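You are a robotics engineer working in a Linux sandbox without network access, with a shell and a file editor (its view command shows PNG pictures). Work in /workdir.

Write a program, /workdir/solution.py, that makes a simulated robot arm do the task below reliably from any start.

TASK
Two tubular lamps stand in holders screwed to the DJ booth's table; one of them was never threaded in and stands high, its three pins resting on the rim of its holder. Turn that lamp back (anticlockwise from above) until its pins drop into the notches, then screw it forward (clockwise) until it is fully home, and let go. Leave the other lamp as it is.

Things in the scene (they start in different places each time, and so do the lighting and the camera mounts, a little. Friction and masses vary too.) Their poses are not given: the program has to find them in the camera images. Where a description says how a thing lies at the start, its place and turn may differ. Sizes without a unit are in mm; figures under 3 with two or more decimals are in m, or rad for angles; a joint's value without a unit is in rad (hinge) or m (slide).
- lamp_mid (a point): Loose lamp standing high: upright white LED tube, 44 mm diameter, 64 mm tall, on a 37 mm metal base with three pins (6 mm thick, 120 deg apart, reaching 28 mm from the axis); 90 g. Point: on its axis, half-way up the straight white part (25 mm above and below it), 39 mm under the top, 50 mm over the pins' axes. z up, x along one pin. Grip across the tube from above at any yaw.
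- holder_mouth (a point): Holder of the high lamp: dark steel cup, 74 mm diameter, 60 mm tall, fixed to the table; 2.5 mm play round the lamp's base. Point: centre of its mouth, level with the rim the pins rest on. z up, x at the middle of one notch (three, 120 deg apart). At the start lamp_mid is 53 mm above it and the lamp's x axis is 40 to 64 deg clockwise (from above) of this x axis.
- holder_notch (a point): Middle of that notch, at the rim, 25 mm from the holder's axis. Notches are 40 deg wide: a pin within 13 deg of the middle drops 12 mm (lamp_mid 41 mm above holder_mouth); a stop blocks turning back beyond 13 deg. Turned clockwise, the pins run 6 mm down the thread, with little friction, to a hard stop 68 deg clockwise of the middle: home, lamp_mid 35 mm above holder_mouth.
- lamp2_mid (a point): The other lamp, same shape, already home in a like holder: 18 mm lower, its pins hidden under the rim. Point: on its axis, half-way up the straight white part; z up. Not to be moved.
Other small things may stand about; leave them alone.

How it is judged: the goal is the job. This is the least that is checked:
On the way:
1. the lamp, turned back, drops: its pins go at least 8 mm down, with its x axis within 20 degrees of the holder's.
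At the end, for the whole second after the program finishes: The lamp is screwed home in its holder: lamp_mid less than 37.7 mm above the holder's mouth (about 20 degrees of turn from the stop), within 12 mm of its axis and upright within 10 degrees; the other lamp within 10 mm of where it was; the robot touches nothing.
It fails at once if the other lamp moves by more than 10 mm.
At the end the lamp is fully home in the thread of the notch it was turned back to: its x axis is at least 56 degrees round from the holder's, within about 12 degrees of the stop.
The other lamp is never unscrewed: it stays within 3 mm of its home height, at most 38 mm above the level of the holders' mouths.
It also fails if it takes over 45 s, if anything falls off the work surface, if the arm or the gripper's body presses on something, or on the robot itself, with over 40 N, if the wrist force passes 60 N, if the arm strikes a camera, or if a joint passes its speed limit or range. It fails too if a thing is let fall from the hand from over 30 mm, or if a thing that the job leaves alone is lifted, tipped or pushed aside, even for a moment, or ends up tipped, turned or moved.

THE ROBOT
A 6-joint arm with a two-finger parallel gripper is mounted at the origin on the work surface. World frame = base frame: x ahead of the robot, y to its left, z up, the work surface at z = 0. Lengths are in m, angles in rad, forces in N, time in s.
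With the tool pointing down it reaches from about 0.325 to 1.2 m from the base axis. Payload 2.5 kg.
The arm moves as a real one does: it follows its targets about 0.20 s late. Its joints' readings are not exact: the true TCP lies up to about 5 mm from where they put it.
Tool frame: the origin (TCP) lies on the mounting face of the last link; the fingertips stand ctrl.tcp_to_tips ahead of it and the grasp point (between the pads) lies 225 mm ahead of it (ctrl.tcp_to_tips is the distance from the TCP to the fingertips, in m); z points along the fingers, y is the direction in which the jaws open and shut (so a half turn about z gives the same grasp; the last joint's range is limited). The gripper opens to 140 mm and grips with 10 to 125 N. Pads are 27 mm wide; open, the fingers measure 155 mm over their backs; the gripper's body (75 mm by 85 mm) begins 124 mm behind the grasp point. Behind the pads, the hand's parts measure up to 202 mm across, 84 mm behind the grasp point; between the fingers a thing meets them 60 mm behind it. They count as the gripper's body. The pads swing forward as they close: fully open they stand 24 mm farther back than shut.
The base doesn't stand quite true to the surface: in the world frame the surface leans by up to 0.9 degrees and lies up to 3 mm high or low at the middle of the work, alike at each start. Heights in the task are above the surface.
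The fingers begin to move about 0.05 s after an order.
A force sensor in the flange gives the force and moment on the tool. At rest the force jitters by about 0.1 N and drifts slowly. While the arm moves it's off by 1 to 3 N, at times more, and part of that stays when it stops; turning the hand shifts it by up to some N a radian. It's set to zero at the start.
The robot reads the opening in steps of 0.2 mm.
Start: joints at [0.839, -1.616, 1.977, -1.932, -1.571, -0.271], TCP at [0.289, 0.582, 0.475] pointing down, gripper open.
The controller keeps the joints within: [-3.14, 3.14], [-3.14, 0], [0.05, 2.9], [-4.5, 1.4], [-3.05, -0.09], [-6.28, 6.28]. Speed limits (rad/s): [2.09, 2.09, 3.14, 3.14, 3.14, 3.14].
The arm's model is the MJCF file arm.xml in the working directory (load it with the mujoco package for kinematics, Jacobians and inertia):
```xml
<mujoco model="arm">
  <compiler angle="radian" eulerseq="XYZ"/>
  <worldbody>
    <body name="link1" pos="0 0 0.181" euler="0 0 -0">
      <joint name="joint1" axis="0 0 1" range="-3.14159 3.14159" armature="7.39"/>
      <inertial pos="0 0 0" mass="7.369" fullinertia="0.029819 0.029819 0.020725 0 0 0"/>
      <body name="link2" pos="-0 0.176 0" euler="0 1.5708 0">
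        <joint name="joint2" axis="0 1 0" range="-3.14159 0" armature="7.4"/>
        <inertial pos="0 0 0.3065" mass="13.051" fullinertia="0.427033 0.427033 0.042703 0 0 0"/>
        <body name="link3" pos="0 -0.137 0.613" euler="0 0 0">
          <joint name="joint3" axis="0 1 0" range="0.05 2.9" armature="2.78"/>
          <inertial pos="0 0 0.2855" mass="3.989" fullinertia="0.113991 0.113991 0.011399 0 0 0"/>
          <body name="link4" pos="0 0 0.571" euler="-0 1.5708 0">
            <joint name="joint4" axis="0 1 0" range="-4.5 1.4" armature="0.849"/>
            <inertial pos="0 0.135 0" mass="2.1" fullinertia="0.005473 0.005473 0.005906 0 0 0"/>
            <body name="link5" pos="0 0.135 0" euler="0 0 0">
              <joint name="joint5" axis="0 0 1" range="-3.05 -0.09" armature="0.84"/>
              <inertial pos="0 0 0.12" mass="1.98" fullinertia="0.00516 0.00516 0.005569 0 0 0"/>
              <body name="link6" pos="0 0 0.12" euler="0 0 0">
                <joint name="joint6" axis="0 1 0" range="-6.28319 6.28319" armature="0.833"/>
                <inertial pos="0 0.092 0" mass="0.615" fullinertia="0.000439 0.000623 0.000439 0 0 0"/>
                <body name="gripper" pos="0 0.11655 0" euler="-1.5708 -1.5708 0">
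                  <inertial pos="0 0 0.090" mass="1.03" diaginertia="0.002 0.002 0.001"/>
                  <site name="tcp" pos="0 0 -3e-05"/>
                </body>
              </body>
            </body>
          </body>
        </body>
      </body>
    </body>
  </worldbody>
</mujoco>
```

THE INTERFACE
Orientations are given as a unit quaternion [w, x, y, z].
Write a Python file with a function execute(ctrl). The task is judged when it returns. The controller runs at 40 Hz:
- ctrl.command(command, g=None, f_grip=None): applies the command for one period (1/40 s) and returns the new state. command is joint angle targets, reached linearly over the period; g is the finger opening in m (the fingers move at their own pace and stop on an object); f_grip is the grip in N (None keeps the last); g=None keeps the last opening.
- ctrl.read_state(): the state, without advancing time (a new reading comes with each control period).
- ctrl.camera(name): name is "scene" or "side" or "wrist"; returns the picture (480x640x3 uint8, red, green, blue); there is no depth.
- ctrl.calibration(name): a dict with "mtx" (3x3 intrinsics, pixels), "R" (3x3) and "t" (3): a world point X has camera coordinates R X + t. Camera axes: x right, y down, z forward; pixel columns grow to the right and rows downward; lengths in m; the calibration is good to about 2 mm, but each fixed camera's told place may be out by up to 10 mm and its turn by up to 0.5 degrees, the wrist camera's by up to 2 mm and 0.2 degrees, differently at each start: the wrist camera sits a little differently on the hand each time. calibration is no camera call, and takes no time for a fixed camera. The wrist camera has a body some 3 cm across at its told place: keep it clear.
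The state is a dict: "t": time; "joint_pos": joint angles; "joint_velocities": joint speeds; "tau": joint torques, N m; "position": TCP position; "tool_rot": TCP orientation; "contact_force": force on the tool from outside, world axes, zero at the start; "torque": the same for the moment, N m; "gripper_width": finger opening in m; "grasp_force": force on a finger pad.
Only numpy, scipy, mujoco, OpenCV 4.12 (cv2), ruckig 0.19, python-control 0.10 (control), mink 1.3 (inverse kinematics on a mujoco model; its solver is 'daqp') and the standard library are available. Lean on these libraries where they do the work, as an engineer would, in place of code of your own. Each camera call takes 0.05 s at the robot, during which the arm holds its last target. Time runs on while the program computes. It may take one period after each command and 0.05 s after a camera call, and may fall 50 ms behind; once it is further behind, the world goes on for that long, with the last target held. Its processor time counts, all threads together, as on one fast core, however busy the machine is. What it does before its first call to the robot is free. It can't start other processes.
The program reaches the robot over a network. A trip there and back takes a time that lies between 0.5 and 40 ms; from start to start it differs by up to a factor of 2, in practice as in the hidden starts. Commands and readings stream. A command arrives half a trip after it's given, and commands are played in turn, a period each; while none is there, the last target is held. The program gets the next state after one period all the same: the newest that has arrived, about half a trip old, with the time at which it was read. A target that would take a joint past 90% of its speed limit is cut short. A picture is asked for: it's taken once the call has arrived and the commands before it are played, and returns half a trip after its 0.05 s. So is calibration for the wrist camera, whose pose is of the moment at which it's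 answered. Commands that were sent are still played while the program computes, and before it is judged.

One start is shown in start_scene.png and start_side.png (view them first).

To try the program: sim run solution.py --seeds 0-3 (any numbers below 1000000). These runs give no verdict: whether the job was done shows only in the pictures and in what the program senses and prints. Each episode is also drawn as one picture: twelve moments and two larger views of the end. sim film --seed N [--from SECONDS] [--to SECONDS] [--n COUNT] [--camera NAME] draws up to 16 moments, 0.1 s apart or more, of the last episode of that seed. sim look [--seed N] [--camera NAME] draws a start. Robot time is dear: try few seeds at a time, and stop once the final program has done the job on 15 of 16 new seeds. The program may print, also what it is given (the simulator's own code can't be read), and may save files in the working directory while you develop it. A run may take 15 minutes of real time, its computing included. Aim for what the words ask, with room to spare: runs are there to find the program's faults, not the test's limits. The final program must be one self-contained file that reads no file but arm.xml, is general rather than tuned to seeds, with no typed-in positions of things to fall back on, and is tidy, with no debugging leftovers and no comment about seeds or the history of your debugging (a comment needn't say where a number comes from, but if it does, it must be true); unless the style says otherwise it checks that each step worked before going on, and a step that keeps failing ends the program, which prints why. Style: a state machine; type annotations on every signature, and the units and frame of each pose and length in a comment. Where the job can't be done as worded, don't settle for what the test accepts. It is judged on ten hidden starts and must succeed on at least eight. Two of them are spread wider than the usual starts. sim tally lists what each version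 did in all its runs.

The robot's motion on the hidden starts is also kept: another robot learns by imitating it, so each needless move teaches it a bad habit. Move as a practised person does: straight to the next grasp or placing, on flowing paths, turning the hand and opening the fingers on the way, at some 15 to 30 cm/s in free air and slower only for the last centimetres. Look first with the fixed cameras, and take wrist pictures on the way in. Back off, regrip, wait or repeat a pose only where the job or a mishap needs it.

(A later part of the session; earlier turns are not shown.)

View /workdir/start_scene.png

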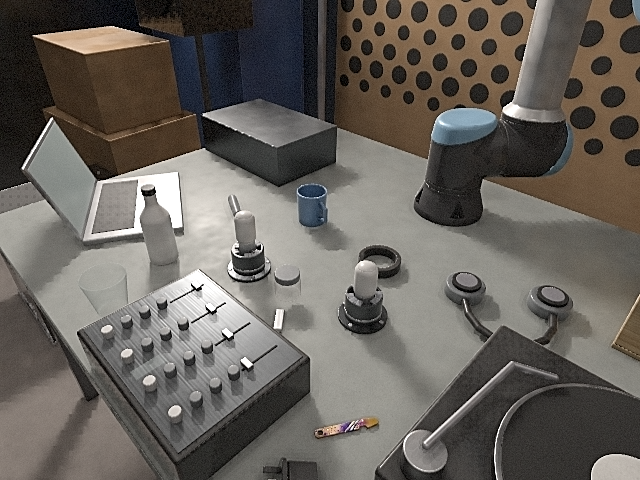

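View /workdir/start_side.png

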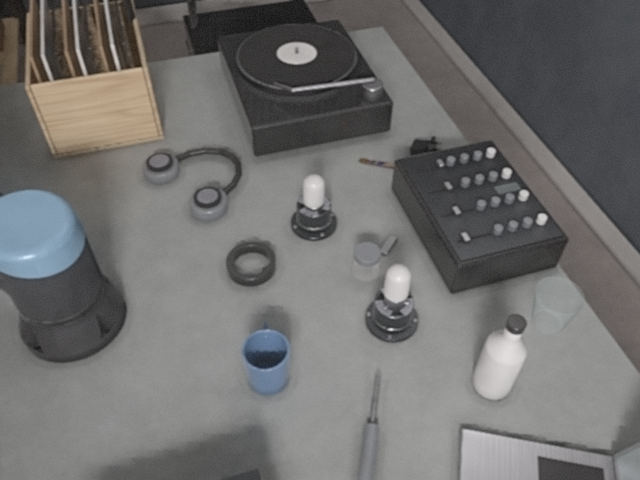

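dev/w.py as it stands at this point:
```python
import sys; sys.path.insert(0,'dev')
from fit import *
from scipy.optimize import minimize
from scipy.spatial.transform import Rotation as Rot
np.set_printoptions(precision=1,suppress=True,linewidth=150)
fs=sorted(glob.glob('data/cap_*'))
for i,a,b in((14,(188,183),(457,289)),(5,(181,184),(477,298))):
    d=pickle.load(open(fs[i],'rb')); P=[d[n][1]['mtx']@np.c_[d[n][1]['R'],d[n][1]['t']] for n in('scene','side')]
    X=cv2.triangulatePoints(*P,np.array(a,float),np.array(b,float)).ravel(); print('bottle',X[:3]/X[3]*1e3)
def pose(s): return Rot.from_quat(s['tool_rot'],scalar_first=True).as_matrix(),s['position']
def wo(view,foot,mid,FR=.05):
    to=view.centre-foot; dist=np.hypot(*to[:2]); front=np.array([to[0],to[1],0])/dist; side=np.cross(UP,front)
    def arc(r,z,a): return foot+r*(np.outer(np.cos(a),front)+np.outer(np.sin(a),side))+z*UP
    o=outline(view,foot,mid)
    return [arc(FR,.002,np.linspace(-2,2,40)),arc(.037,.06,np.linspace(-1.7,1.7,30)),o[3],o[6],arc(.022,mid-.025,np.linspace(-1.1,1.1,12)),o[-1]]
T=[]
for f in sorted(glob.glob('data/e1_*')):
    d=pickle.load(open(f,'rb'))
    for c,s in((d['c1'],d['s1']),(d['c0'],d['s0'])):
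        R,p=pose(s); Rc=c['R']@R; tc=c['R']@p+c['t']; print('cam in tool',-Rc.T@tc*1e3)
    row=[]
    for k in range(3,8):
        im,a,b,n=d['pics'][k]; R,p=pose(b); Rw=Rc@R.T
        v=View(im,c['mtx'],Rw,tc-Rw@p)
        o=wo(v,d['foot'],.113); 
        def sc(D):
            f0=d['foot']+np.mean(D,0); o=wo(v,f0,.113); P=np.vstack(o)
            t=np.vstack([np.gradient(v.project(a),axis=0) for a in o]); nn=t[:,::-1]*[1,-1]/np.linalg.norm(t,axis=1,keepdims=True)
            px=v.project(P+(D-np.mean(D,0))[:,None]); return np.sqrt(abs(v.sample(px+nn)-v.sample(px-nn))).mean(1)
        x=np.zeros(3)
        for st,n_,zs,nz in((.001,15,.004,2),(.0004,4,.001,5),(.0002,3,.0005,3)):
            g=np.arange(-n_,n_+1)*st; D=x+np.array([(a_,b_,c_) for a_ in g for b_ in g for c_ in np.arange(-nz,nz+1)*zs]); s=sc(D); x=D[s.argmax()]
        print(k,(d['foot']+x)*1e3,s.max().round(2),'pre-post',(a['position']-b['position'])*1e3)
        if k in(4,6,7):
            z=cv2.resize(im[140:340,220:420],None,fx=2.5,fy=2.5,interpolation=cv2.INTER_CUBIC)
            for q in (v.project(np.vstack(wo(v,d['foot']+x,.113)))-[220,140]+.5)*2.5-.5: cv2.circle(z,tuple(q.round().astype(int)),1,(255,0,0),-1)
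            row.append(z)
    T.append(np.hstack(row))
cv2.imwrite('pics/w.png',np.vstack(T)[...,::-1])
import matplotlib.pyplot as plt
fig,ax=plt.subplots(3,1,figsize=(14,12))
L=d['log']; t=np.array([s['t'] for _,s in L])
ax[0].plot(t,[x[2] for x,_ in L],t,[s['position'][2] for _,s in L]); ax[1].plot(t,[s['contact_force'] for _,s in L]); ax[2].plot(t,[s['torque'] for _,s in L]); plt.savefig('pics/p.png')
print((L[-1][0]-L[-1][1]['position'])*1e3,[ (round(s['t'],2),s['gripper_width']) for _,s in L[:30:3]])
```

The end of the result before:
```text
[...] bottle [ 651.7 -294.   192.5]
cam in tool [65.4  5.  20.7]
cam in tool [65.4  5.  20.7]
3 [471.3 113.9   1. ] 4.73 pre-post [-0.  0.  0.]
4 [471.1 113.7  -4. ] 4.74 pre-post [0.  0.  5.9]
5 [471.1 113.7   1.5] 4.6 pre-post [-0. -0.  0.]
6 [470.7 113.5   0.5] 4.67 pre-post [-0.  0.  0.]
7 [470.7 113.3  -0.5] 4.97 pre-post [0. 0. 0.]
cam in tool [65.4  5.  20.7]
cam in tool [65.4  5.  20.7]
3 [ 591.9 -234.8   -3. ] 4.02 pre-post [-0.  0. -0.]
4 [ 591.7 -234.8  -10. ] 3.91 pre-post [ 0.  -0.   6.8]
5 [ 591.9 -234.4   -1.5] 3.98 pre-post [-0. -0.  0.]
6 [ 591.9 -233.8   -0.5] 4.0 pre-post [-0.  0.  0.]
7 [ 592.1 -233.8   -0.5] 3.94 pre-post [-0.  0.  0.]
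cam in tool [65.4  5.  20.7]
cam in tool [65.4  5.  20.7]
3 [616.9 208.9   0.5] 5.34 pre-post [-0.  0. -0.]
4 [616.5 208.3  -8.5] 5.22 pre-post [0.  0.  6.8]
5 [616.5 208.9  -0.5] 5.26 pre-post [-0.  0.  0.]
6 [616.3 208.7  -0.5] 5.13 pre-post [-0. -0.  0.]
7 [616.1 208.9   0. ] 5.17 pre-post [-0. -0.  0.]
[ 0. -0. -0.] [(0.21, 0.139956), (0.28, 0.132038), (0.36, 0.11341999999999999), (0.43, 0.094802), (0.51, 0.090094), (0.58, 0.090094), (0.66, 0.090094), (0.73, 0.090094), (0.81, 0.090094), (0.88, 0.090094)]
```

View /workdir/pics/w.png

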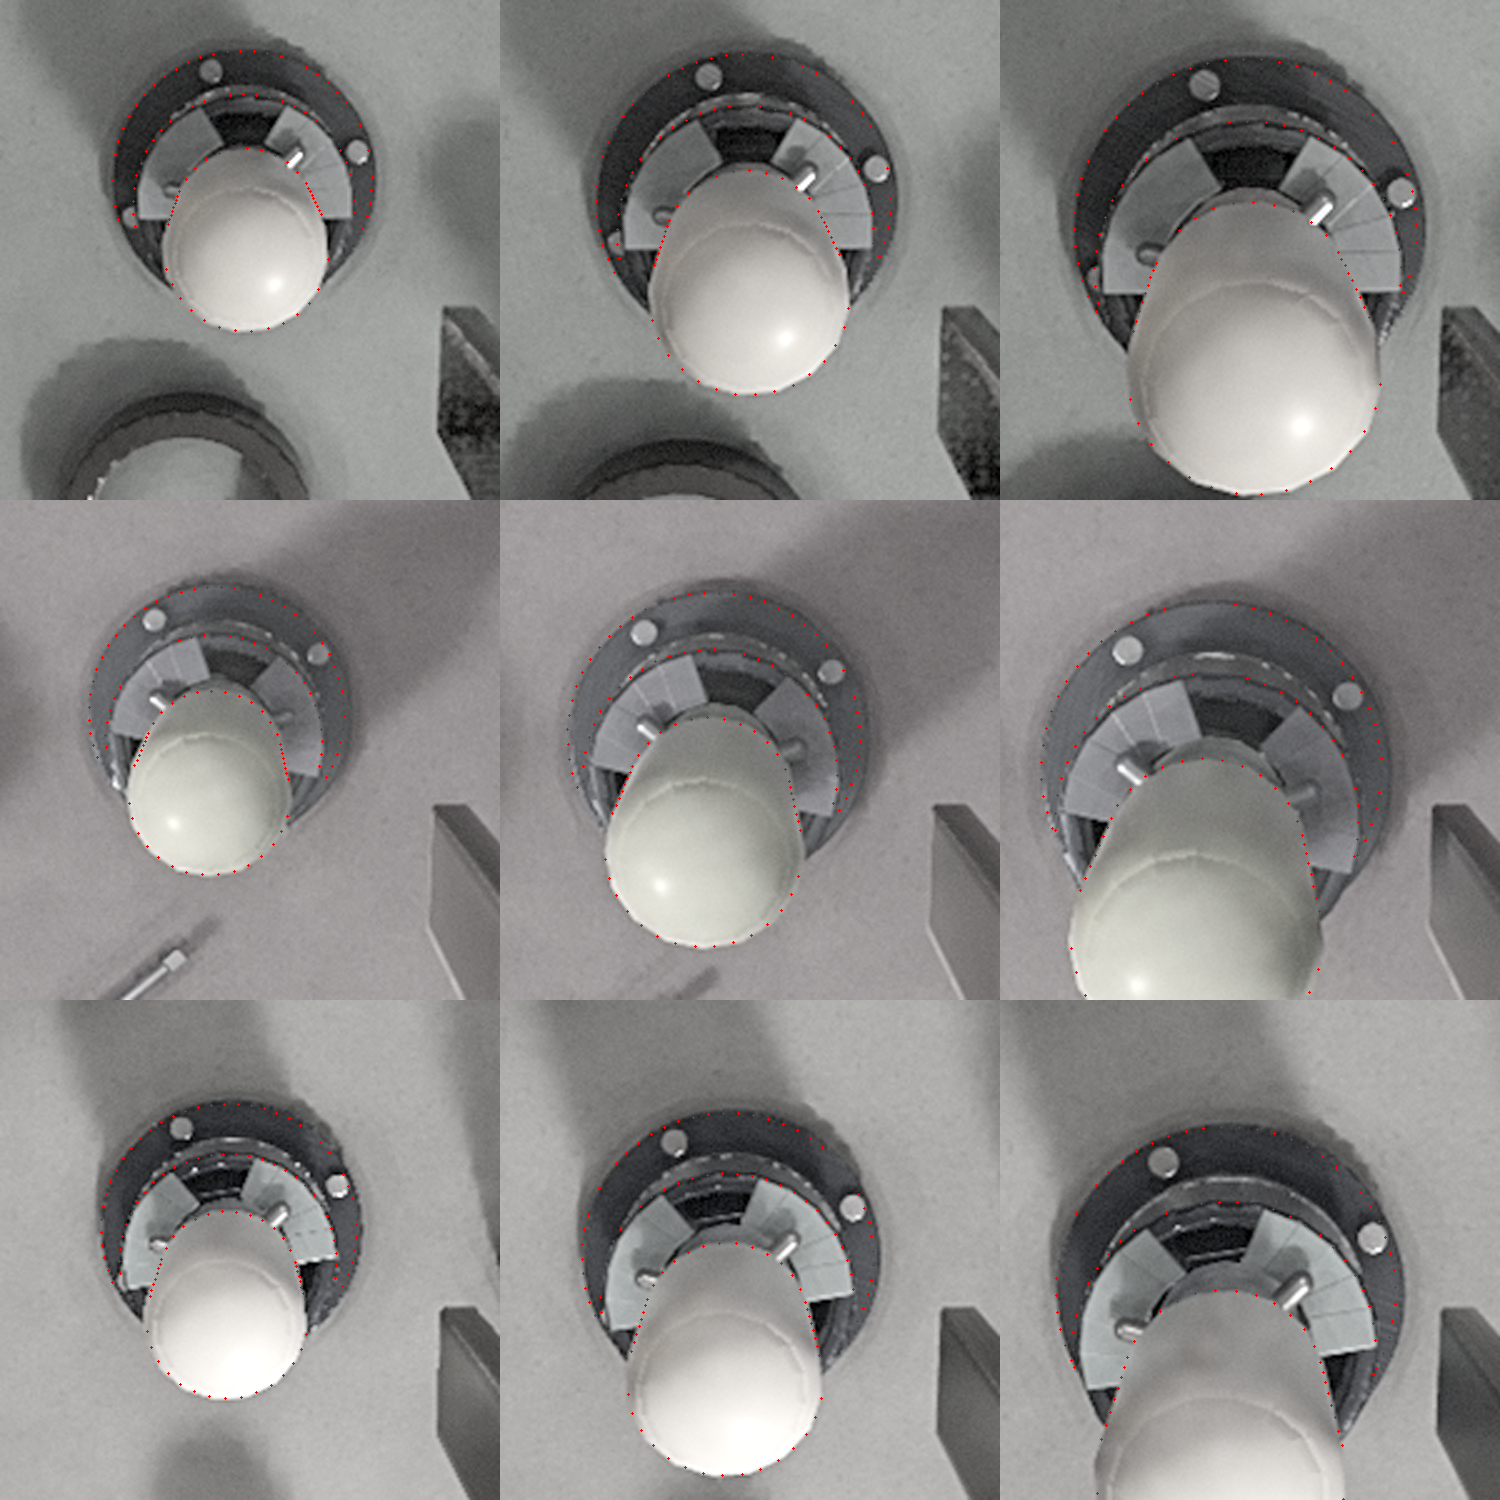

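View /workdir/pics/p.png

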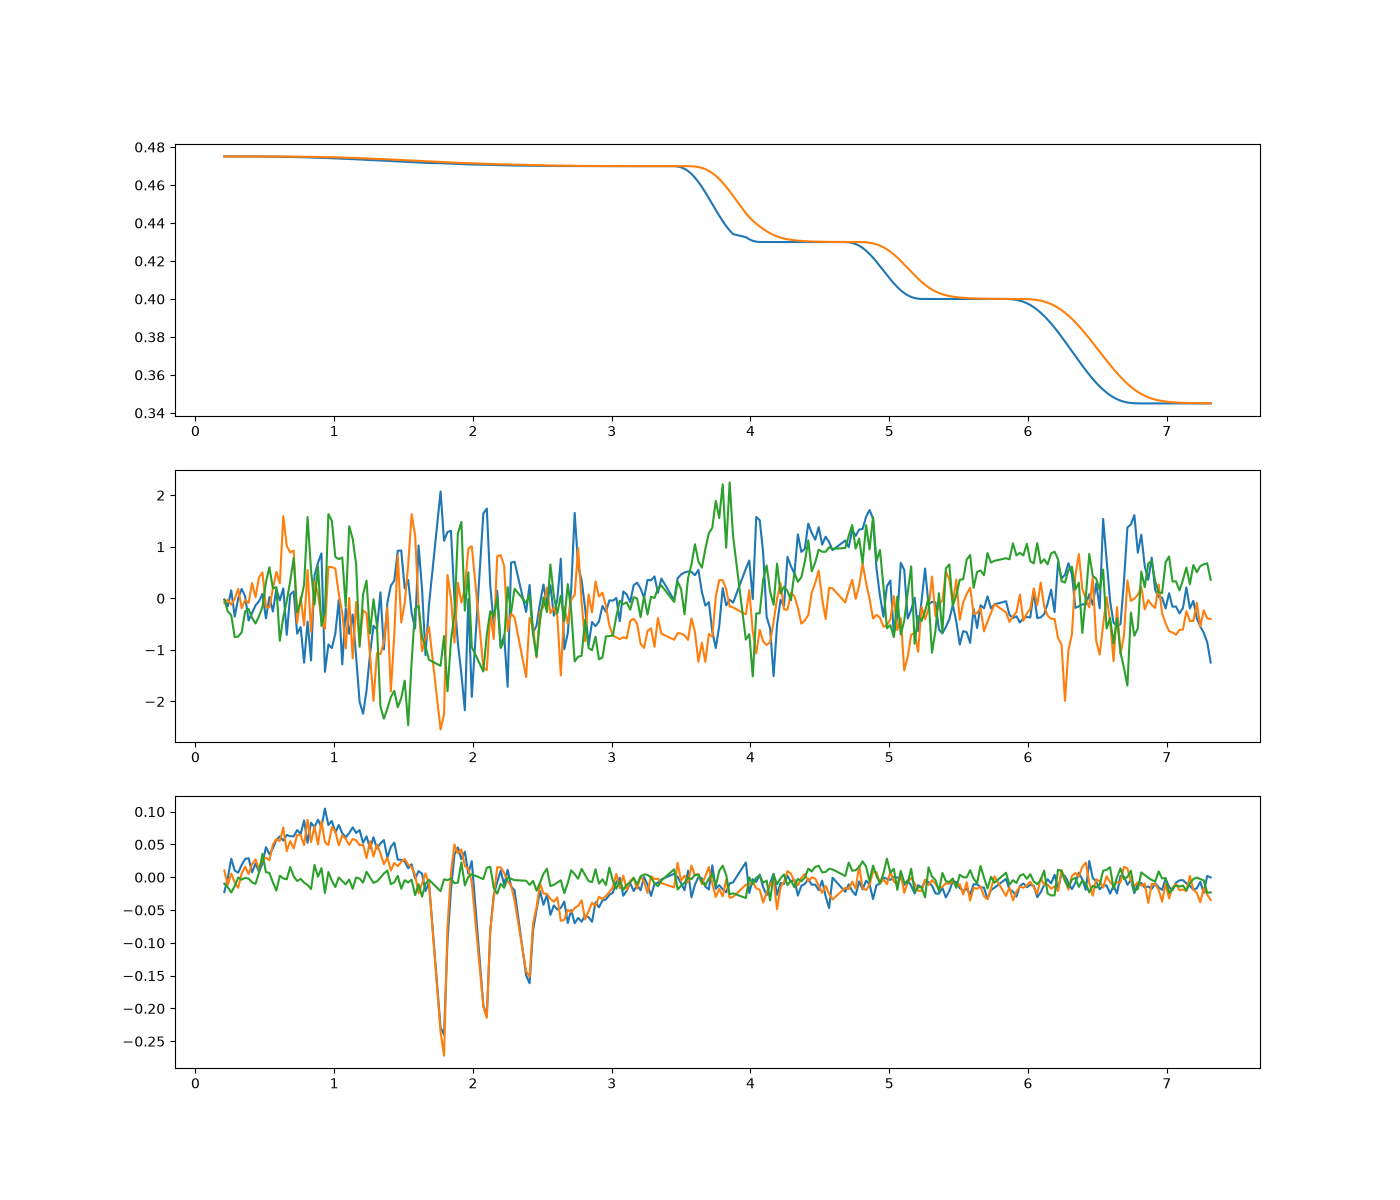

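```bash
cd /workdir; cat > dev/head.py <<'E'
"""Seat the lamp that stands high in its holder: turn it back until it drops, then screw it home.

Lengths are in m, angles in rad, forces in N, moments in N m and times in s. Positions are in the
world (base) frame unless a comment says otherwise. A yaw is about world z, anticlockwise from above.
"""

from __future__ import annotations

from dataclasses import dataclass
from enum import Enum, auto
from typing import Any, Callable

import cv2
import mink
import mujoco
import numpy as np
from numpy.typing import NDArray
from ruckig import InputParameter, OutputParameter, Result, Ruckig, Synchronization
from scipy import ndimage
from scipy.spatial.transform import Rotation

Array = NDArray[np.floating]

PERIOD = 1 / 40  # s
UP = np.array([0.0, 0.0, 1.0])  # world frame

# Lamp and holder. The "foot" is the point of the holder's axis on the table.
TUBE_RADIUS = 0.022  # m
TUBE_HALF = 0.025  # m, straight white part above and below lamp_mid
DOME_HEIGHT = 0.014  # m, above the straight part
CUP_RADIUS = 0.037  # m
CUP_HEIGHT = 0.060  # m, mouth above the foot
FLANGE_RADIUS = 0.0505  # m, plate under the cup
FLANGE_HEIGHT = 0.002  # m, middle of its edge above the foot
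MID_HIGH = CUP_HEIGHT + 0.053  # m, lamp_mid above the foot with the pins on the rim
MID_HOME = CUP_HEIGHT + 0.035  # m, lamp_mid above the foot when home
NOTCH_DEPTH = 0.012  # m, drop of the pins into the notches
THREAD_DEPTH = 0.006  # m, further descent along the thread
NOTCH_HALF = np.radians(13)  # rad, the pins drop within this of a notch's middle
STOP_ANGLE = np.radians(68)  # rad, clockwise from a notch's middle to the stop
FARTHEST_NOTCH = np.radians(64)  # rad, most that a notch's middle lies back from the start

# Vision.
SEARCH_X = (0.25, 1.0)  # m, world frame: the table in front of the arm
SEARCH_Y = (-0.55, 0.55)  # m, world frame
SEARCH_STEP = 0.006  # m
MIN_EDGE = 3.0  # least outline score (root of grey levels) that counts as a lamp
PICTURE_AGE = 0.06  # s, from a wrist picture's exposure to the state that follows it


class StepFailed(Exception):
    """A step did not work and cannot be mended; the message says why."""


# ------------------------------------------------------------------------------------- vision


class View:
    """A grey picture with its camera: a world point X (m) lies at rot @ X + shift in the camera frame."""

    def __init__(self, image: NDArray[np.uint8], mtx: Array, rot: Array, shift: Array) -> None:
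        grey = cv2.cvtColor(image, cv2.COLOR_RGB2GRAY).astype(np.float32)
        self.grey = cv2.GaussianBlur(grey, (0, 0), 0.8)
        self.linear, self.offset = mtx @ rot, mtx @ shift
        self.centre = -rot.T @ shift  # m, world frame

    def project(self, points: Array) -> Array:
        """Pixels (..., 2) of world points (..., 3) in m."""
        rays = points @ self.linear.T + self.offset
        return rays[..., :2] / rays[..., 2:]

    def sample(self, pixels: Array) -> Array:
        """Grey levels (n, m) at pixels (n, m, 2)."""
        return cv2.remap(self.grey, pixels.astype(np.float32), None, cv2.INTER_LINEAR,
                         borderMode=cv2.BORDER_REPLICATE)

    def facing(self, feet: Array) -> tuple[Array, Array]:
        """Level world unit vectors at feet (m): towards the camera, and across the line of sight."""
        front = (self.centre - feet) * [1.0, 1.0, 0.0]
        front /= np.linalg.norm(front, axis=-1, keepdims=True)
        return front, np.cross(UP, front)


@dataclass(frozen=True)
class Match:
    """A fit of the outline of a lamp in its holder."""

    foot: Array  # m, world frame
    score: float  # mean root of the grey-level step across the outline


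def likeness(view: View, feet: Array) -> Array:
    """How much each foot (n, 3; m, world) looks like a light tube on a dark cup on a lighter table."""
    front, across = view.facing(feet)
    axes = np.stack([front, across, np.broadcast_to(UP, front.shape)], axis=1)

    def log_grey(spots: list[tuple[float, float, float]]) -> Array:
        """Spots are in m from the foot: towards the camera, across, up."""
        return np.log(view.sample(view.project(feet[:, None] + np.array(spots) @ axes)) + 10.0)

    tube = log_grey([(0.018, s, z) for s in (-0.012, 0.0, 0.012) for z in (MID_HOME, MID_HIGH)]
                    + [(0.0, 0.0, MID_HOME + 0.033)])
    cup = log_grey([(CUP_RADIUS * np.cos(a), CUP_RADIUS * np.sin(a), z)
                    for a in np.linspace(-0.85, 0.85, 5) for z in (0.035, 0.048)])
    table = log_grey([(0.064 * np.cos(a), 0.064 * np.sin(a), 0.0) for a in np.linspace(-1.8, 1.8, 7)])
    light = np.minimum(tube.mean(axis=1) - tube.std(axis=1), np.median(table, axis=1))
    return light - cup.mean(axis=1) - cup.std(axis=1)


def likely_feet(views: list[View], count: int) -> list[Array]:
    """The feet (m, world) that look most like a lamp in all views, allowing for calibration error."""
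    feet = np.stack(np.meshgrid(np.arange(*SEARCH_X, SEARCH_STEP), np.arange(*SEARCH_Y, SEARCH_STEP),
                                [0.0], indexing="ij"), axis=-1)[:, :, 0]
    maps = [likeness(view, feet.reshape(-1, 3)).reshape(feet.shape[:2]) for view in views]
    agreed = ndimage.gaussian_filter(np.min([ndimage.maximum_filter(m, 5) for m in maps], axis=0), 1.0)
    peaks = agreed == ndimage.maximum_filter(agreed, 21)
    return list(feet[peaks][np.argsort(-agreed[peaks])[:count]])


def outline(view: View, foot: Array, mid: float) -> list[Array]:
    """Visible edges (world points, m) of a holder at foot (m, world) with lamp_mid at mid (m) above it."""
    front, across = view.facing(foot)

    def arc(radius: float, height: float, angles: Array) -> Array:
        """Radius and height above the foot in m; angles in rad from the side facing the camera."""
        return foot + height * UP + radius * (np.outer(np.cos(angles), front) + np.outer(np.sin(angles), across))

    grazing = np.arccos(min(TUBE_RADIUS / ((view.centre - foot) @ front), 1.0))
    rise = np.outer(np.linspace(-TUBE_HALF, TUBE_HALF, 8), UP)
    walls = [arc(TUBE_RADIUS, mid, np.array([side * grazing])) + rise for side in (-1, 1)]

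    # Scaled to a unit sphere, the dome's outline is the circle that the lines of sight touch.
    centre, scale = foot + (mid + TUBE_HALF) * UP, np.array([TUBE_RADIUS, TUBE_RADIUS, DOME_HEIGHT])
    eye = (view.centre - centre) / scale
    far = np.linalg.norm(eye)
    angles = np.linspace(-1.45, 1.45, 24)
    circle = np.outer(np.cos(angles), np.cross(eye / far, across)) + np.outer(np.sin(angles), across)
    dome = centre + scale * (eye / far**2 + np.sqrt(1 - far**-2) * circle)

    return [arc(FLANGE_RADIUS, FLANGE_HEIGHT, np.linspace(-2.0, 2.0, 32)),
            arc(CUP_RADIUS, CUP_HEIGHT, np.linspace(-1.7, 1.7, 24)),
            arc(TUBE_RADIUS, mid - TUBE_HALF, np.linspace(-1.1, 1.1, 10)), dome, *walls]


def best_shift(view: View, foot: Array, mid: float, level: Array, upright: Array) -> Match:
    """Best fit among foot (m, world) shifted by level (m) in x and in y, and by upright (m) in z."""
    edges = outline(view, foot, mid)
    along = np.vstack([np.gradient(view.project(edge), axis=0) for edge in edges])
    normals = along[:, ::-1] * [1.0, -1.0] / (np.linalg.norm(along, axis=1, keepdims=True) + 1e-9)
    shifts = np.stack(np.meshgrid(level, level, upright), axis=-1).reshape(-1, 3)
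    pixels = view.project(np.vstack(edges) + shifts[:, None])
    scores = np.sqrt(np.abs(view.sample(pixels + normals) - view.sample(pixels - normals))).mean(axis=1)
    return Match(foot + shifts[scores.argmax()], float(scores.max()))


def fit_outline(view: View, guess: Array, mid: float, close_up: bool) -> Match:
    """Fit the outline near the foot guess (m, world). Only a close-up tells the foot's height."""
    steps = np.arange(-4, 5)
    match = best_shift(view, guess, mid, np.arange(-16, 17) * 0.0015, np.zeros(1))
    if close_up:
        match = best_shift(view, match.foot, mid, steps * 0.0008, steps * 0.003)
    return best_shift(view, match.foot, mid, steps * 0.0003, steps * 0.0005 if close_up else np.zeros(1))


def find_high_lamp(views: list[View]) -> Array | None:
    """Foot (m, world) of the lamp that stands high, or None unless one high and one home lamp are seen."""
    lamps = []
    for guess in likely_feet(views, 4):
        high, home = ([fit_outline(view, guess, mid, False) for view in views] for mid in (MID_HIGH, MID_HOME))
        high_score, home_score = (np.mean([match.score for match in fits]) for fits in (high, home))
        lamps.append((max(high_score, home_score), high_score - home_score,
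                      np.mean([match.foot for match in high], axis=0)))
    DBG(lamps)
    lamps = sorted(lamps, key=lambda lamp: -lamp[0])[:2]
    high_feet = [foot for score, lead, foot in lamps if score > MIN_EDGE and lead > 0.0]
    return high_feet[0] if len(high_feet) == 1 else None

def DBG(x): pass
E
cat > dev/t1.py <<'E'
import sys; sys.path.insert(0,'dev')
import head as H, pickle,glob,time,numpy as np
from scipy.spatial.transform import Rotation as Rot
np.set_printoptions(precision=3,suppress=True,linewidth=170)
H.DBG=lambda L: print(' | '.join(f'{a:.2f} {b:+.2f} {c[:2]}' for a,b,c in L),end=' ')
for f in sorted(glob.glob('data/cap_*')):
    d=pickle.load(open(f,'rb')); t=time.process_time()
    vs=[H.View(d[n][0],d[n][1]['mtx'],d[n][1]['R'],d[n][1]['t']) for n in('scene','side')]
    H.find_high_lamp(vs); print(f'{time.process_time()-t:.2f}')
def pose(s): return Rot.from_quat(s['tool_rot'],scalar_first=True).as_matrix(),s['position']
for f in sorted(glob.glob('data/e1_*')):
    d=pickle.load(open(f,'rb')); c,s=d['c0'],d['s0'];R,p=pose(s); Rc=c['R']@R; tc=c['R']@p+c['t']
    for k in range(1,8):
        im,a,b,n=d['pics'][k]; R,p=pose(a); Rw=Rc@R.T; t=time.process_time()
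        v=H.View(im,c['mtx'],Rw,tc-Rw@p); m=H.fit_outline(v,d['foot'],H.MID_HIGH,True); t=time.process_time()-t
        print(k,(p-d['foot']),(m.foot*1e3).round(1),round(m.score,2),round(H.fit_outline(v,d['foot'],H.MID_HOME,True).score,2),round(H.fit_outline(v,d['foot']+[0,.07,0],H.MID_HIGH,True).score,2),f'{t:.3f}')
E
python dev/t1.py
```

```text
5.57 +0.59 [ 0.595 -0.231] | 6.31 -1.53 [0.526 0.151] | 2.57 -0.06 [ 0.481 -0.167] | 2.72 -0.18 [ 0.893 -0.161] 0.27
5.84 +0.69 [0.46  0.111] | 5.60 -1.23 [ 0.559 -0.112] | 2.53 +0.08 [ 0.645 -0.244] | 2.15 -0.07 [0.796 0.23 ] 0.26
6.50 +1.01 [0.619 0.22 ] | 6.14 -1.15 [ 0.562 -0.106] | 2.77 -0.08 [0.376 0.043] | 2.46 +0.03 [ 0.378 -0.165] 0.26
6.59 -1.64 [0.483 0.149] | 6.56 +0.70 [ 0.422 -0.109] | 3.03 -0.09 [0.342 0.216] | 2.35 -0.11 [0.822 0.205] 0.25
6.38 +0.90 [0.462 0.248] | 6.04 -1.43 [ 0.53  -0.146] | 2.74 +0.06 [0.365 0.036] | 2.23 -0.14 [0.818 0.252] 0.24
6.50 +0.65 [ 0.583 -0.195] | 6.53 -1.68 [0.546 0.201] | 2.47 +0.06 [0.819 0.241] | 3.18 +0.12 [ 0.703 -0.551] 0.25
6.15 -1.39 [ 0.552 -0.161] | 6.35 +1.10 [0.595 0.211] | 2.19 +0.04 [ 0.364 -0.158] | 2.30 -0.09 [0.251 0.3  ] 0.26
6.31 -1.76 [0.532 0.191] | 5.78 +0.42 [ 0.489 -0.15 ] | 2.52 -0.07 [0.393 0.06 ] | 2.57 -0.12 [ 0.302 -0.12 ] 0.26
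6.18 +0.99 [ 0.487 -0.049] | 5.70 -1.43 [0.593 0.139] | 2.79 +0.02 [0.332 0.033] | 2.27 -0.06 [0.805 0.249] 0.26
5.83 -1.15 [ 0.57  -0.211] | 6.33 +1.10 [0.544 0.239] | 2.47 -0.06 [0.372 0.018] | 2.28 -0.06 [ 0.583 -0.127] 0.26
5.43 +0.81 [0.599 0.12 ] | 5.54 -1.23 [ 0.512 -0.197] | 2.40 -0.01 [0.403 0.034] | 2.85 +0.16 [0.345 0.227] 0.25
6.54 +1.15 [0.394 0.233] | 6.16 -1.56 [ 0.486 -0.131] | 2.81 +0.04 [0.353 0.003] | 2.21 -0.07 [0.82  0.248] 0.24
6.03 +0.41 [ 0.457 -0.063] | 6.35 -1.45 [0.504 0.212] | 2.41 +0.09 [0.793 0.22 ] | 3.37 -0.08 [0.377 0.061] 0.26
6.42 +0.79 [ 0.465 -0.159] | 5.64 -1.37 [0.562 0.148] | 3.29 +0.20 [0.294 0.187] | 3.11 +0.09 [0.342 0.044] 0.26
5.69 +0.32 [ 0.537 -0.249] | 5.47 -1.32 [0.583 0.143] | 3.04 +0.05 [0.371 0.051] | 3.22 -0.05 [0.301 0.156] 0.26
6.32 -1.52 [ 0.559 -0.215] | 6.36 +0.84 [0.57  0.144] | 2.95 -0.06 [0.39  0.042] | 2.73 +0.05 [ 0.763 -0.26 ] 0.25
1 [-0.046  0.132  0.472] [470.8 118.4   8. ] 3.89 4.06 2.78 0.021
2 [-0.023  0.065  0.471] [470.  113.4  -4.5] 4.33 3.83 2.43 0.019
3 [-0.    0.    0.47] [471.2 113.8   1. ] 5.01 4.64 2.07 0.018
4 [ 0.    -0.     0.454] [471.  113.6   0.5] 5.07 4.66 2.1 0.017
5 [-0.   -0.    0.43] [471.  113.3  -1.5] 4.9 4.53 2.27 0.018
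6 [-0.   0.   0.4] [470.7 113.3  -0.5] 4.89 4.45 1.92 0.018
7 [-0.    -0.     0.345] [470.7 113.   -1. ] 5.3 4.35 1.9 0.016
1 [-0.082  0.229  0.472] [ 589.  -209.3    6.5] 2.5 2.55 2.28 0.017
2 [-0.04   0.112  0.471] [ 592.4 -230.     7. ] 3.43 3.39 2.35 0.016
3 [-0.    0.    0.47] [ 592.8 -233.5    2. ] 4.29 4.32 1.87 0.018
4 [ 0.    -0.     0.454] [ 593.1 -232.8    5. ] 4.23 4.12 1.84 0.019
5 [-0.   -0.    0.43] [ 592.8 -233.2    2.5] 4.28 4.08 1.83 0.019
6 [-0.   0.   0.4] [ 592.6 -233.1    2. ] 4.28 3.83 1.78 0.019
7 [-0.     0.     0.345] [ 592.  -234.    -0.5] 4.14 3.45 1.96 0.015
1 [-0.091  0.102  0.471] [616.3 210.1   3.5] 3.33 3.23 2.67 0.019
2 [-0.045  0.05   0.471] [616.8 209.4   1.5] 4.66 4.15 2.39 0.018
3 [-0.    0.    0.47] [617.  208.5  -1. ] 5.63 5.15 2.02 0.019
4 [0.    0.    0.454] [616.7 208.8  -0.5] 5.51 5.05 2.27 0.017
5 [-0.   -0.    0.43] [616.7 208.8  -0.5] 5.42 4.91 2.31 0.017
6 [-0.  -0.   0.4] [616.2 208.5  -1.5] 5.36 4.7 2.23 0.020
7 [-0.     0.     0.345] [616.  208.5  -1. ] 5.41 4.24 1.91 0.020
```

```bash
cd /workdir; python - <<'E'
s=open('dev/head.py').read()
s=s.replace('''    DBG(lamps)
    lamps = sorted(lamps, key=lambda lamp: -lamp[0])[:2]
    high_feet = [foot for score, lead, foot in lamps if score > MIN_EDGE and lead > 0.0]
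    return high_feet[0] if len(high_feet) == 1 else None

def DBG(x): pass
''','''    lamps = sorted(lamps, key=lambda lamp: -lamp[0])[:2]
    if len(lamps) < 2 or lamps[1][0] < MIN_EDGE_FIXED:
        return None
    (_, low_lead, _), (_, high_lead, foot) = sorted(lamps, key=lambda lamp: lamp[1])
    return foot if high_lead - low_lead > MIN_HIGH_LEAD else None
''')
s=s.replace('''MIN_EDGE = 3.0  # least outline score (root of grey levels) that counts as a lamp
''','''MIN_EDGE_FIXED = 3.8  # least outline score that counts as a lamp in the fixed cameras
MIN_EDGE_WRIST = 3.0  # the same in the wrist camera
MIN_HIGH_LEAD = 0.6  # least difference in score that tells the high lamp from the home one
''')
open('dev/head.py','w').write(s)
E
cat > dev/robot.py <<'E'


# -------------------------------------------------------------------------------------- robot


class Robot:
    """The arm with its tool pointing down. A pose is [x, y, z (m), yaw (rad)] of the TCP, world frame."""

    def __init__(self, ctrl: Any) -> None:
        self.ik = mink.Configuration(mujoco.MjModel.from_xml_path("arm.xml"))
        self.task = mink.FrameTask("tcp", "site", position_cost=1.0, orientation_cost=1.0)
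        self.ctrl = ctrl
        self.state = ctrl.read_state()
        self.ik.update(self.state["joint_pos"])
        x_axis = self.rotation()[:, 0]
        self.target = np.r_[self.state["position"], np.arctan2(x_axis[1], x_axis[0])]  # pose
        self.opening = float(self.state["gripper_width"])  # m
        self.bias = np.zeros(6)  # N and N m, world axes

        # The wrist camera's mount: a tool-frame point X (m) lies at rot @ X + shift in the camera frame.
        told = ctrl.calibration("wrist")
        self.wrist_mtx = told["mtx"]
        self.wrist_rot = told["R"] @ self.rotation()
        self.wrist_shift = told["R"] @ self.state["position"] + told["t"]

    def rotation(self) -> Array:
        """Measured tool axes, as columns in the world frame."""
        return Rotation.from_quat(self.state["tool_rot"], scalar_first=True).as_matrix()

    def pose(self) -> Array:
        """Measured pose, its yaw within half a turn of the target's."""
        x_axis = self.rotation()[:, 0]
        lead = np.angle((x_axis[0] + 1j * x_axis[1]) * np.exp(-1j * self.target[3]))
        return np.r_[self.state["position"], self.target[3] + lead]

    def wrench(self) -> Array:
        """Force (N) and moment (N m) on the tool, world axes, less the bias."""
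        return np.r_[self.state["contact_force"], self.state["torque"]] - self.bias

    def step(self, target: Array) -> None:
        """Command the target pose for one period."""
        self.target = np.array(target)
        half = self.target[3] / 2
        self.task.set_target(mink.SE3(np.r_[0.0, np.cos(half), np.sin(half), 0.0, self.target[:3]]))
        for _ in range(2):
            self.ik.integrate_inplace(mink.solve_ik(self.ik, [self.task], 1.0, "daqp", 1e-9), 1.0)
        self.state = self.ctrl.command(self.ik.q.copy(), self.opening, GRIP_FORCE)

    def fixed_view(self, name: str) -> View:
        """A picture from a fixed camera."""
        told = self.ctrl.calibration(name)
        return View(self.ctrl.camera(name), told["mtx"], told["R"], told["t"])

    def wrist_view(self) -> View:
        """A wrist picture, placed where the moving hand was at its exposure."""
        before, time_before = self.pose(), self.state["t"]
        image = self.ctrl.camera("wrist")
        self.state = self.ctrl.read_state()
        share = max(1.0 - PICTURE_AGE / max(self.state["t"] - time_before, PERIOD), 0.0)
        now = self.pose()
        then = before + share * (now - before)
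        rot = self.wrist_rot @ (Rotation.from_rotvec((then[3] - now[3]) * UP).as_matrix() @ self.rotation()).T
        return View(image, self.wrist_mtx, rot, self.wrist_shift - rot @ then[:3])


class Glide:
    """Jerk-limited motion of some pose coordinates (m, rad) towards a goal that may change on the way."""

    def __init__(self, start: Array, speeds: Array, ramp: float) -> None:
        """Speeds are in m/s or rad/s; ramp is about the time (s) taken to reach them."""
        self.planner = Ruckig(len(start), PERIOD)
        self.now, self.next = InputParameter(len(start)), OutputParameter(len(start))
        self.now.current_position = list(start)
        self.now.max_velocity = list(speeds)
        self.now.max_acceleration = list(1.5 * speeds / ramp)
        self.now.max_jerk = list(4.5 * speeds / ramp**2)
        self.now.synchronization = Synchronization.Phase
        self.arrived = False

    def advance(self, goal: Array, slow_to: float | None = None) -> Array:
        """The coordinates one period on; slow_to (m/s) sets a new top speed for a single coordinate."""
        self.now.target_position = list(goal)
        if slow_to is not None:
            self.now.max_velocity = [slow_to]
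        self.arrived = self.planner.update(self.now, self.next) == Result.Finished
        self.next.pass_to_input(self.now)
        return np.array(self.next.new_position)
E
cat > dev/exp2_tail.py <<'E'

GRIP_FORCE=30.0
def execute(ctrl):
    import pickle,time
    cv2.setNumThreads(1)
    r=Robot(ctrl); log=[]; ph=['a']
    st=r.step
    def step(t): st(t); log.append((ph[0],r.state['t'],*r.target,*r.pose(),*r.wrench(),r.state['gripper_width'],r.state['grasp_force']))
    r.step=step
    foot=find_high_lamp([r.fixed_view(n) for n in('scene','side')]); print(foot)
    start=r.target.copy(); way=foot[:2]-start[:2]
    yaw=start[3]+np.arctan2(foot[1],foot[0])-np.arctan2(start[1],start[0])
    sp=0.27*np.maximum(np.abs(way)/np.linalg.norm(way),0.3)
    level=Glide(start[[0,1,3]],np.r_[sp,1.0],0.6); down=Glide(start[2:3],np.array([.15]),0.45)
    pics=0; desc=False
    while True:
        xy=level.advance(np.r_[foot[:2],yaw]); gz=foot[2]+MID_HIGH+.225
        desc|=np.linalg.norm(xy[:2]-foot[:2])<.05
        z=down.advance([gz if desc else start[2]])
        r.step(np.r_[xy[:2],z,xy[2]]); p=r.pose()
        if (pics==0 and np.linalg.norm(p[:2]-foot[:2])<.045) or (pics==1 and p[2]<gz+.075):
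            m=fit_outline(r.wrist_view(),foot,MID_HIGH,True); print(p,m); foot=m.foot; pics+=1; r.opening=.072
        if pics==2 and level.arrived and down.arrived and abs(p[2]-z[0])<.002: break
    ph[0]='tare'
    W=[]
    for _ in range(8): r.step(r.target); W.append(r.wrench())
    r.bias=np.mean(W,0)
    ph[0]='grip'; r.opening=0.0
    for _ in range(30): r.step(r.target)
    def servo(w,vz,fdes,g=.00015,gl=.0003):
        f=r.wrench(); v=np.r_[gl*f[:2],np.clip(vz+g*(f[2]-fdes),-.02,.02),w]
        r.step(r.target+v*PERIOD); return f
    ph[0]='press'
    for _ in range(120):
        if servo(0,-.001,0,0)[2]>8: break
    for _ in range(20): servo(0,0,8)
    ph[0]='back'; y0=r.target[3]; low=0
    while r.target[3]-y0<np.radians(70):
        f=servo(np.radians(20),0,8); low=low+1 if f[2]<2.5 else 0
        if low>=4 or abs(f[5])>.6: break
    for _ in range(16): servo(np.radians(20),0,8)
    ph[0]='drop'
    for _ in range(200):
        if servo(0,-.004,0,0)[2]>5: break
    for _ in range(20): servo(0,0,2)
    ph[0]='screw'; y0=r.target[3]
    while y0-r.target[3]<np.radians(90):
        f=servo(np.radians(-20),-.0018,2)
        if abs(f[5])>.5 or np.linalg.norm(f[:3])>35: break
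    ph[0]='hold'
    for _ in range(20): servo(0,0,2)
    ph[0]='open'; r.opening=.065
    for _ in range(20): r.step(r.target)
    for _ in range(40): r.step(r.target+[0,0,.002,0])
    pickle.dump(log,open(f'data/e2_{time.time_ns()}.pkl','wb'))
E
cat dev/head.py dev/robot.py dev/exp2_tail.py > dev/exp2.py; sim run dev/exp2.py --seeds 0-1
cat > dev/plot.py <<'E'
import pickle,glob,sys,numpy as np,matplotlib.pyplot as plt
fs=sorted(glob.glob(sys.argv[1]))[-int(sys.argv[2]):]
fig,AX=plt.subplots(6,len(fs),figsize=(20,15),squeeze=False)
for j,f in enumerate(fs):
    L=pickle.load(open(f,'rb')); ph=[l[0] for l in L]; A=np.array([l[1:] for l in L]); i0=[i for i,p in enumerate(ph) if p!=ph[0]][0]
    i1=len(L)-25; A=A[i0:i1]; ph=ph[i0:i1]; t=A[:,0]; ax=AX[:,j]
    ax[0].plot(t,(A[:,[3,7]]-A[0,3])*1e3); ax[0].set_ylabel('z'); ax[0].set_ylim(-22,5)
    ax[1].plot(t,np.degrees(A[:,[4,8]]-A[0,4])); ax[1].set_ylabel('yaw')
    ax[2].plot(t,A[:,9:12]); ax[2].set_ylabel('F'); ax[3].plot(t,A[:,12:15]); ax[3].set_ylabel('T')
    ax[4].plot(t,(A[:,[1,2,5,6]]-A[0,[1,2,1,2]])*1e3); ax[4].set_ylabel('xy'); ax[5].plot(t,A[:,15]*1e3,t,A[:,16])
    for a in ax:
        a.grid()
        for i in range(1,len(ph)):
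            if ph[i]!=ph[i-1]: a.axvline(t[i],c='k',lw=.5)
plt.tight_layout(); plt.savefig('pics/p.png',dpi=90)
E
python dev/plot.py 'data/e2_*' 2
```

View /workdir/pics/p.png

```text
seed 0: ran (18.48 s, 0.17 s of it while the program computed)
  peaks (forces smoothed over 0.04 s; joint_speed as a share of its limit): {'wrist_N': 16.82, 'joint_speed': 0.28}
  printed:
    [0.46    0.11075 0.     ]
    [0.44666324 0.15008835 0.47439712 0.30869996] Match(foot=array([ 0.4693 ,  0.11555, -0.001  ]), score=5.456543922424316)
    [0.46426374 0.1131095  0.41146274 0.23817666] Match(foot=array([0.4705 , 0.11435, 0.004  ]), score=5.315735816955566)
seed 1: ran (20.23 s, 0.14 s of it while the program computed)
  peaks (forces smoothed over 0.04 s; joint_speed as a share of its limit): {'wrist_N': 17.75, 'joint_speed': 0.28}
  printed:
    [ 0.59515 -0.2308   0.     ]
    [ 0.58031662 -0.18957728  0.47466241 -0.2955051 ] Match(foot=array([ 0.59275, -0.2305 ,  0.002  ]), score=4.476369857788086)
    [ 0.59330908 -0.23052883  0.4113816  -0.36895421] Match(foot=array([ 0.59275, -0.232  ,  0.002  ]), score=4.463135242462158)
seed 0 drawn, picture: /workdir/pics/film_21_0.png
seed 1 drawn, picture: /workdir/pics/film_21_1.png
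2 run
```

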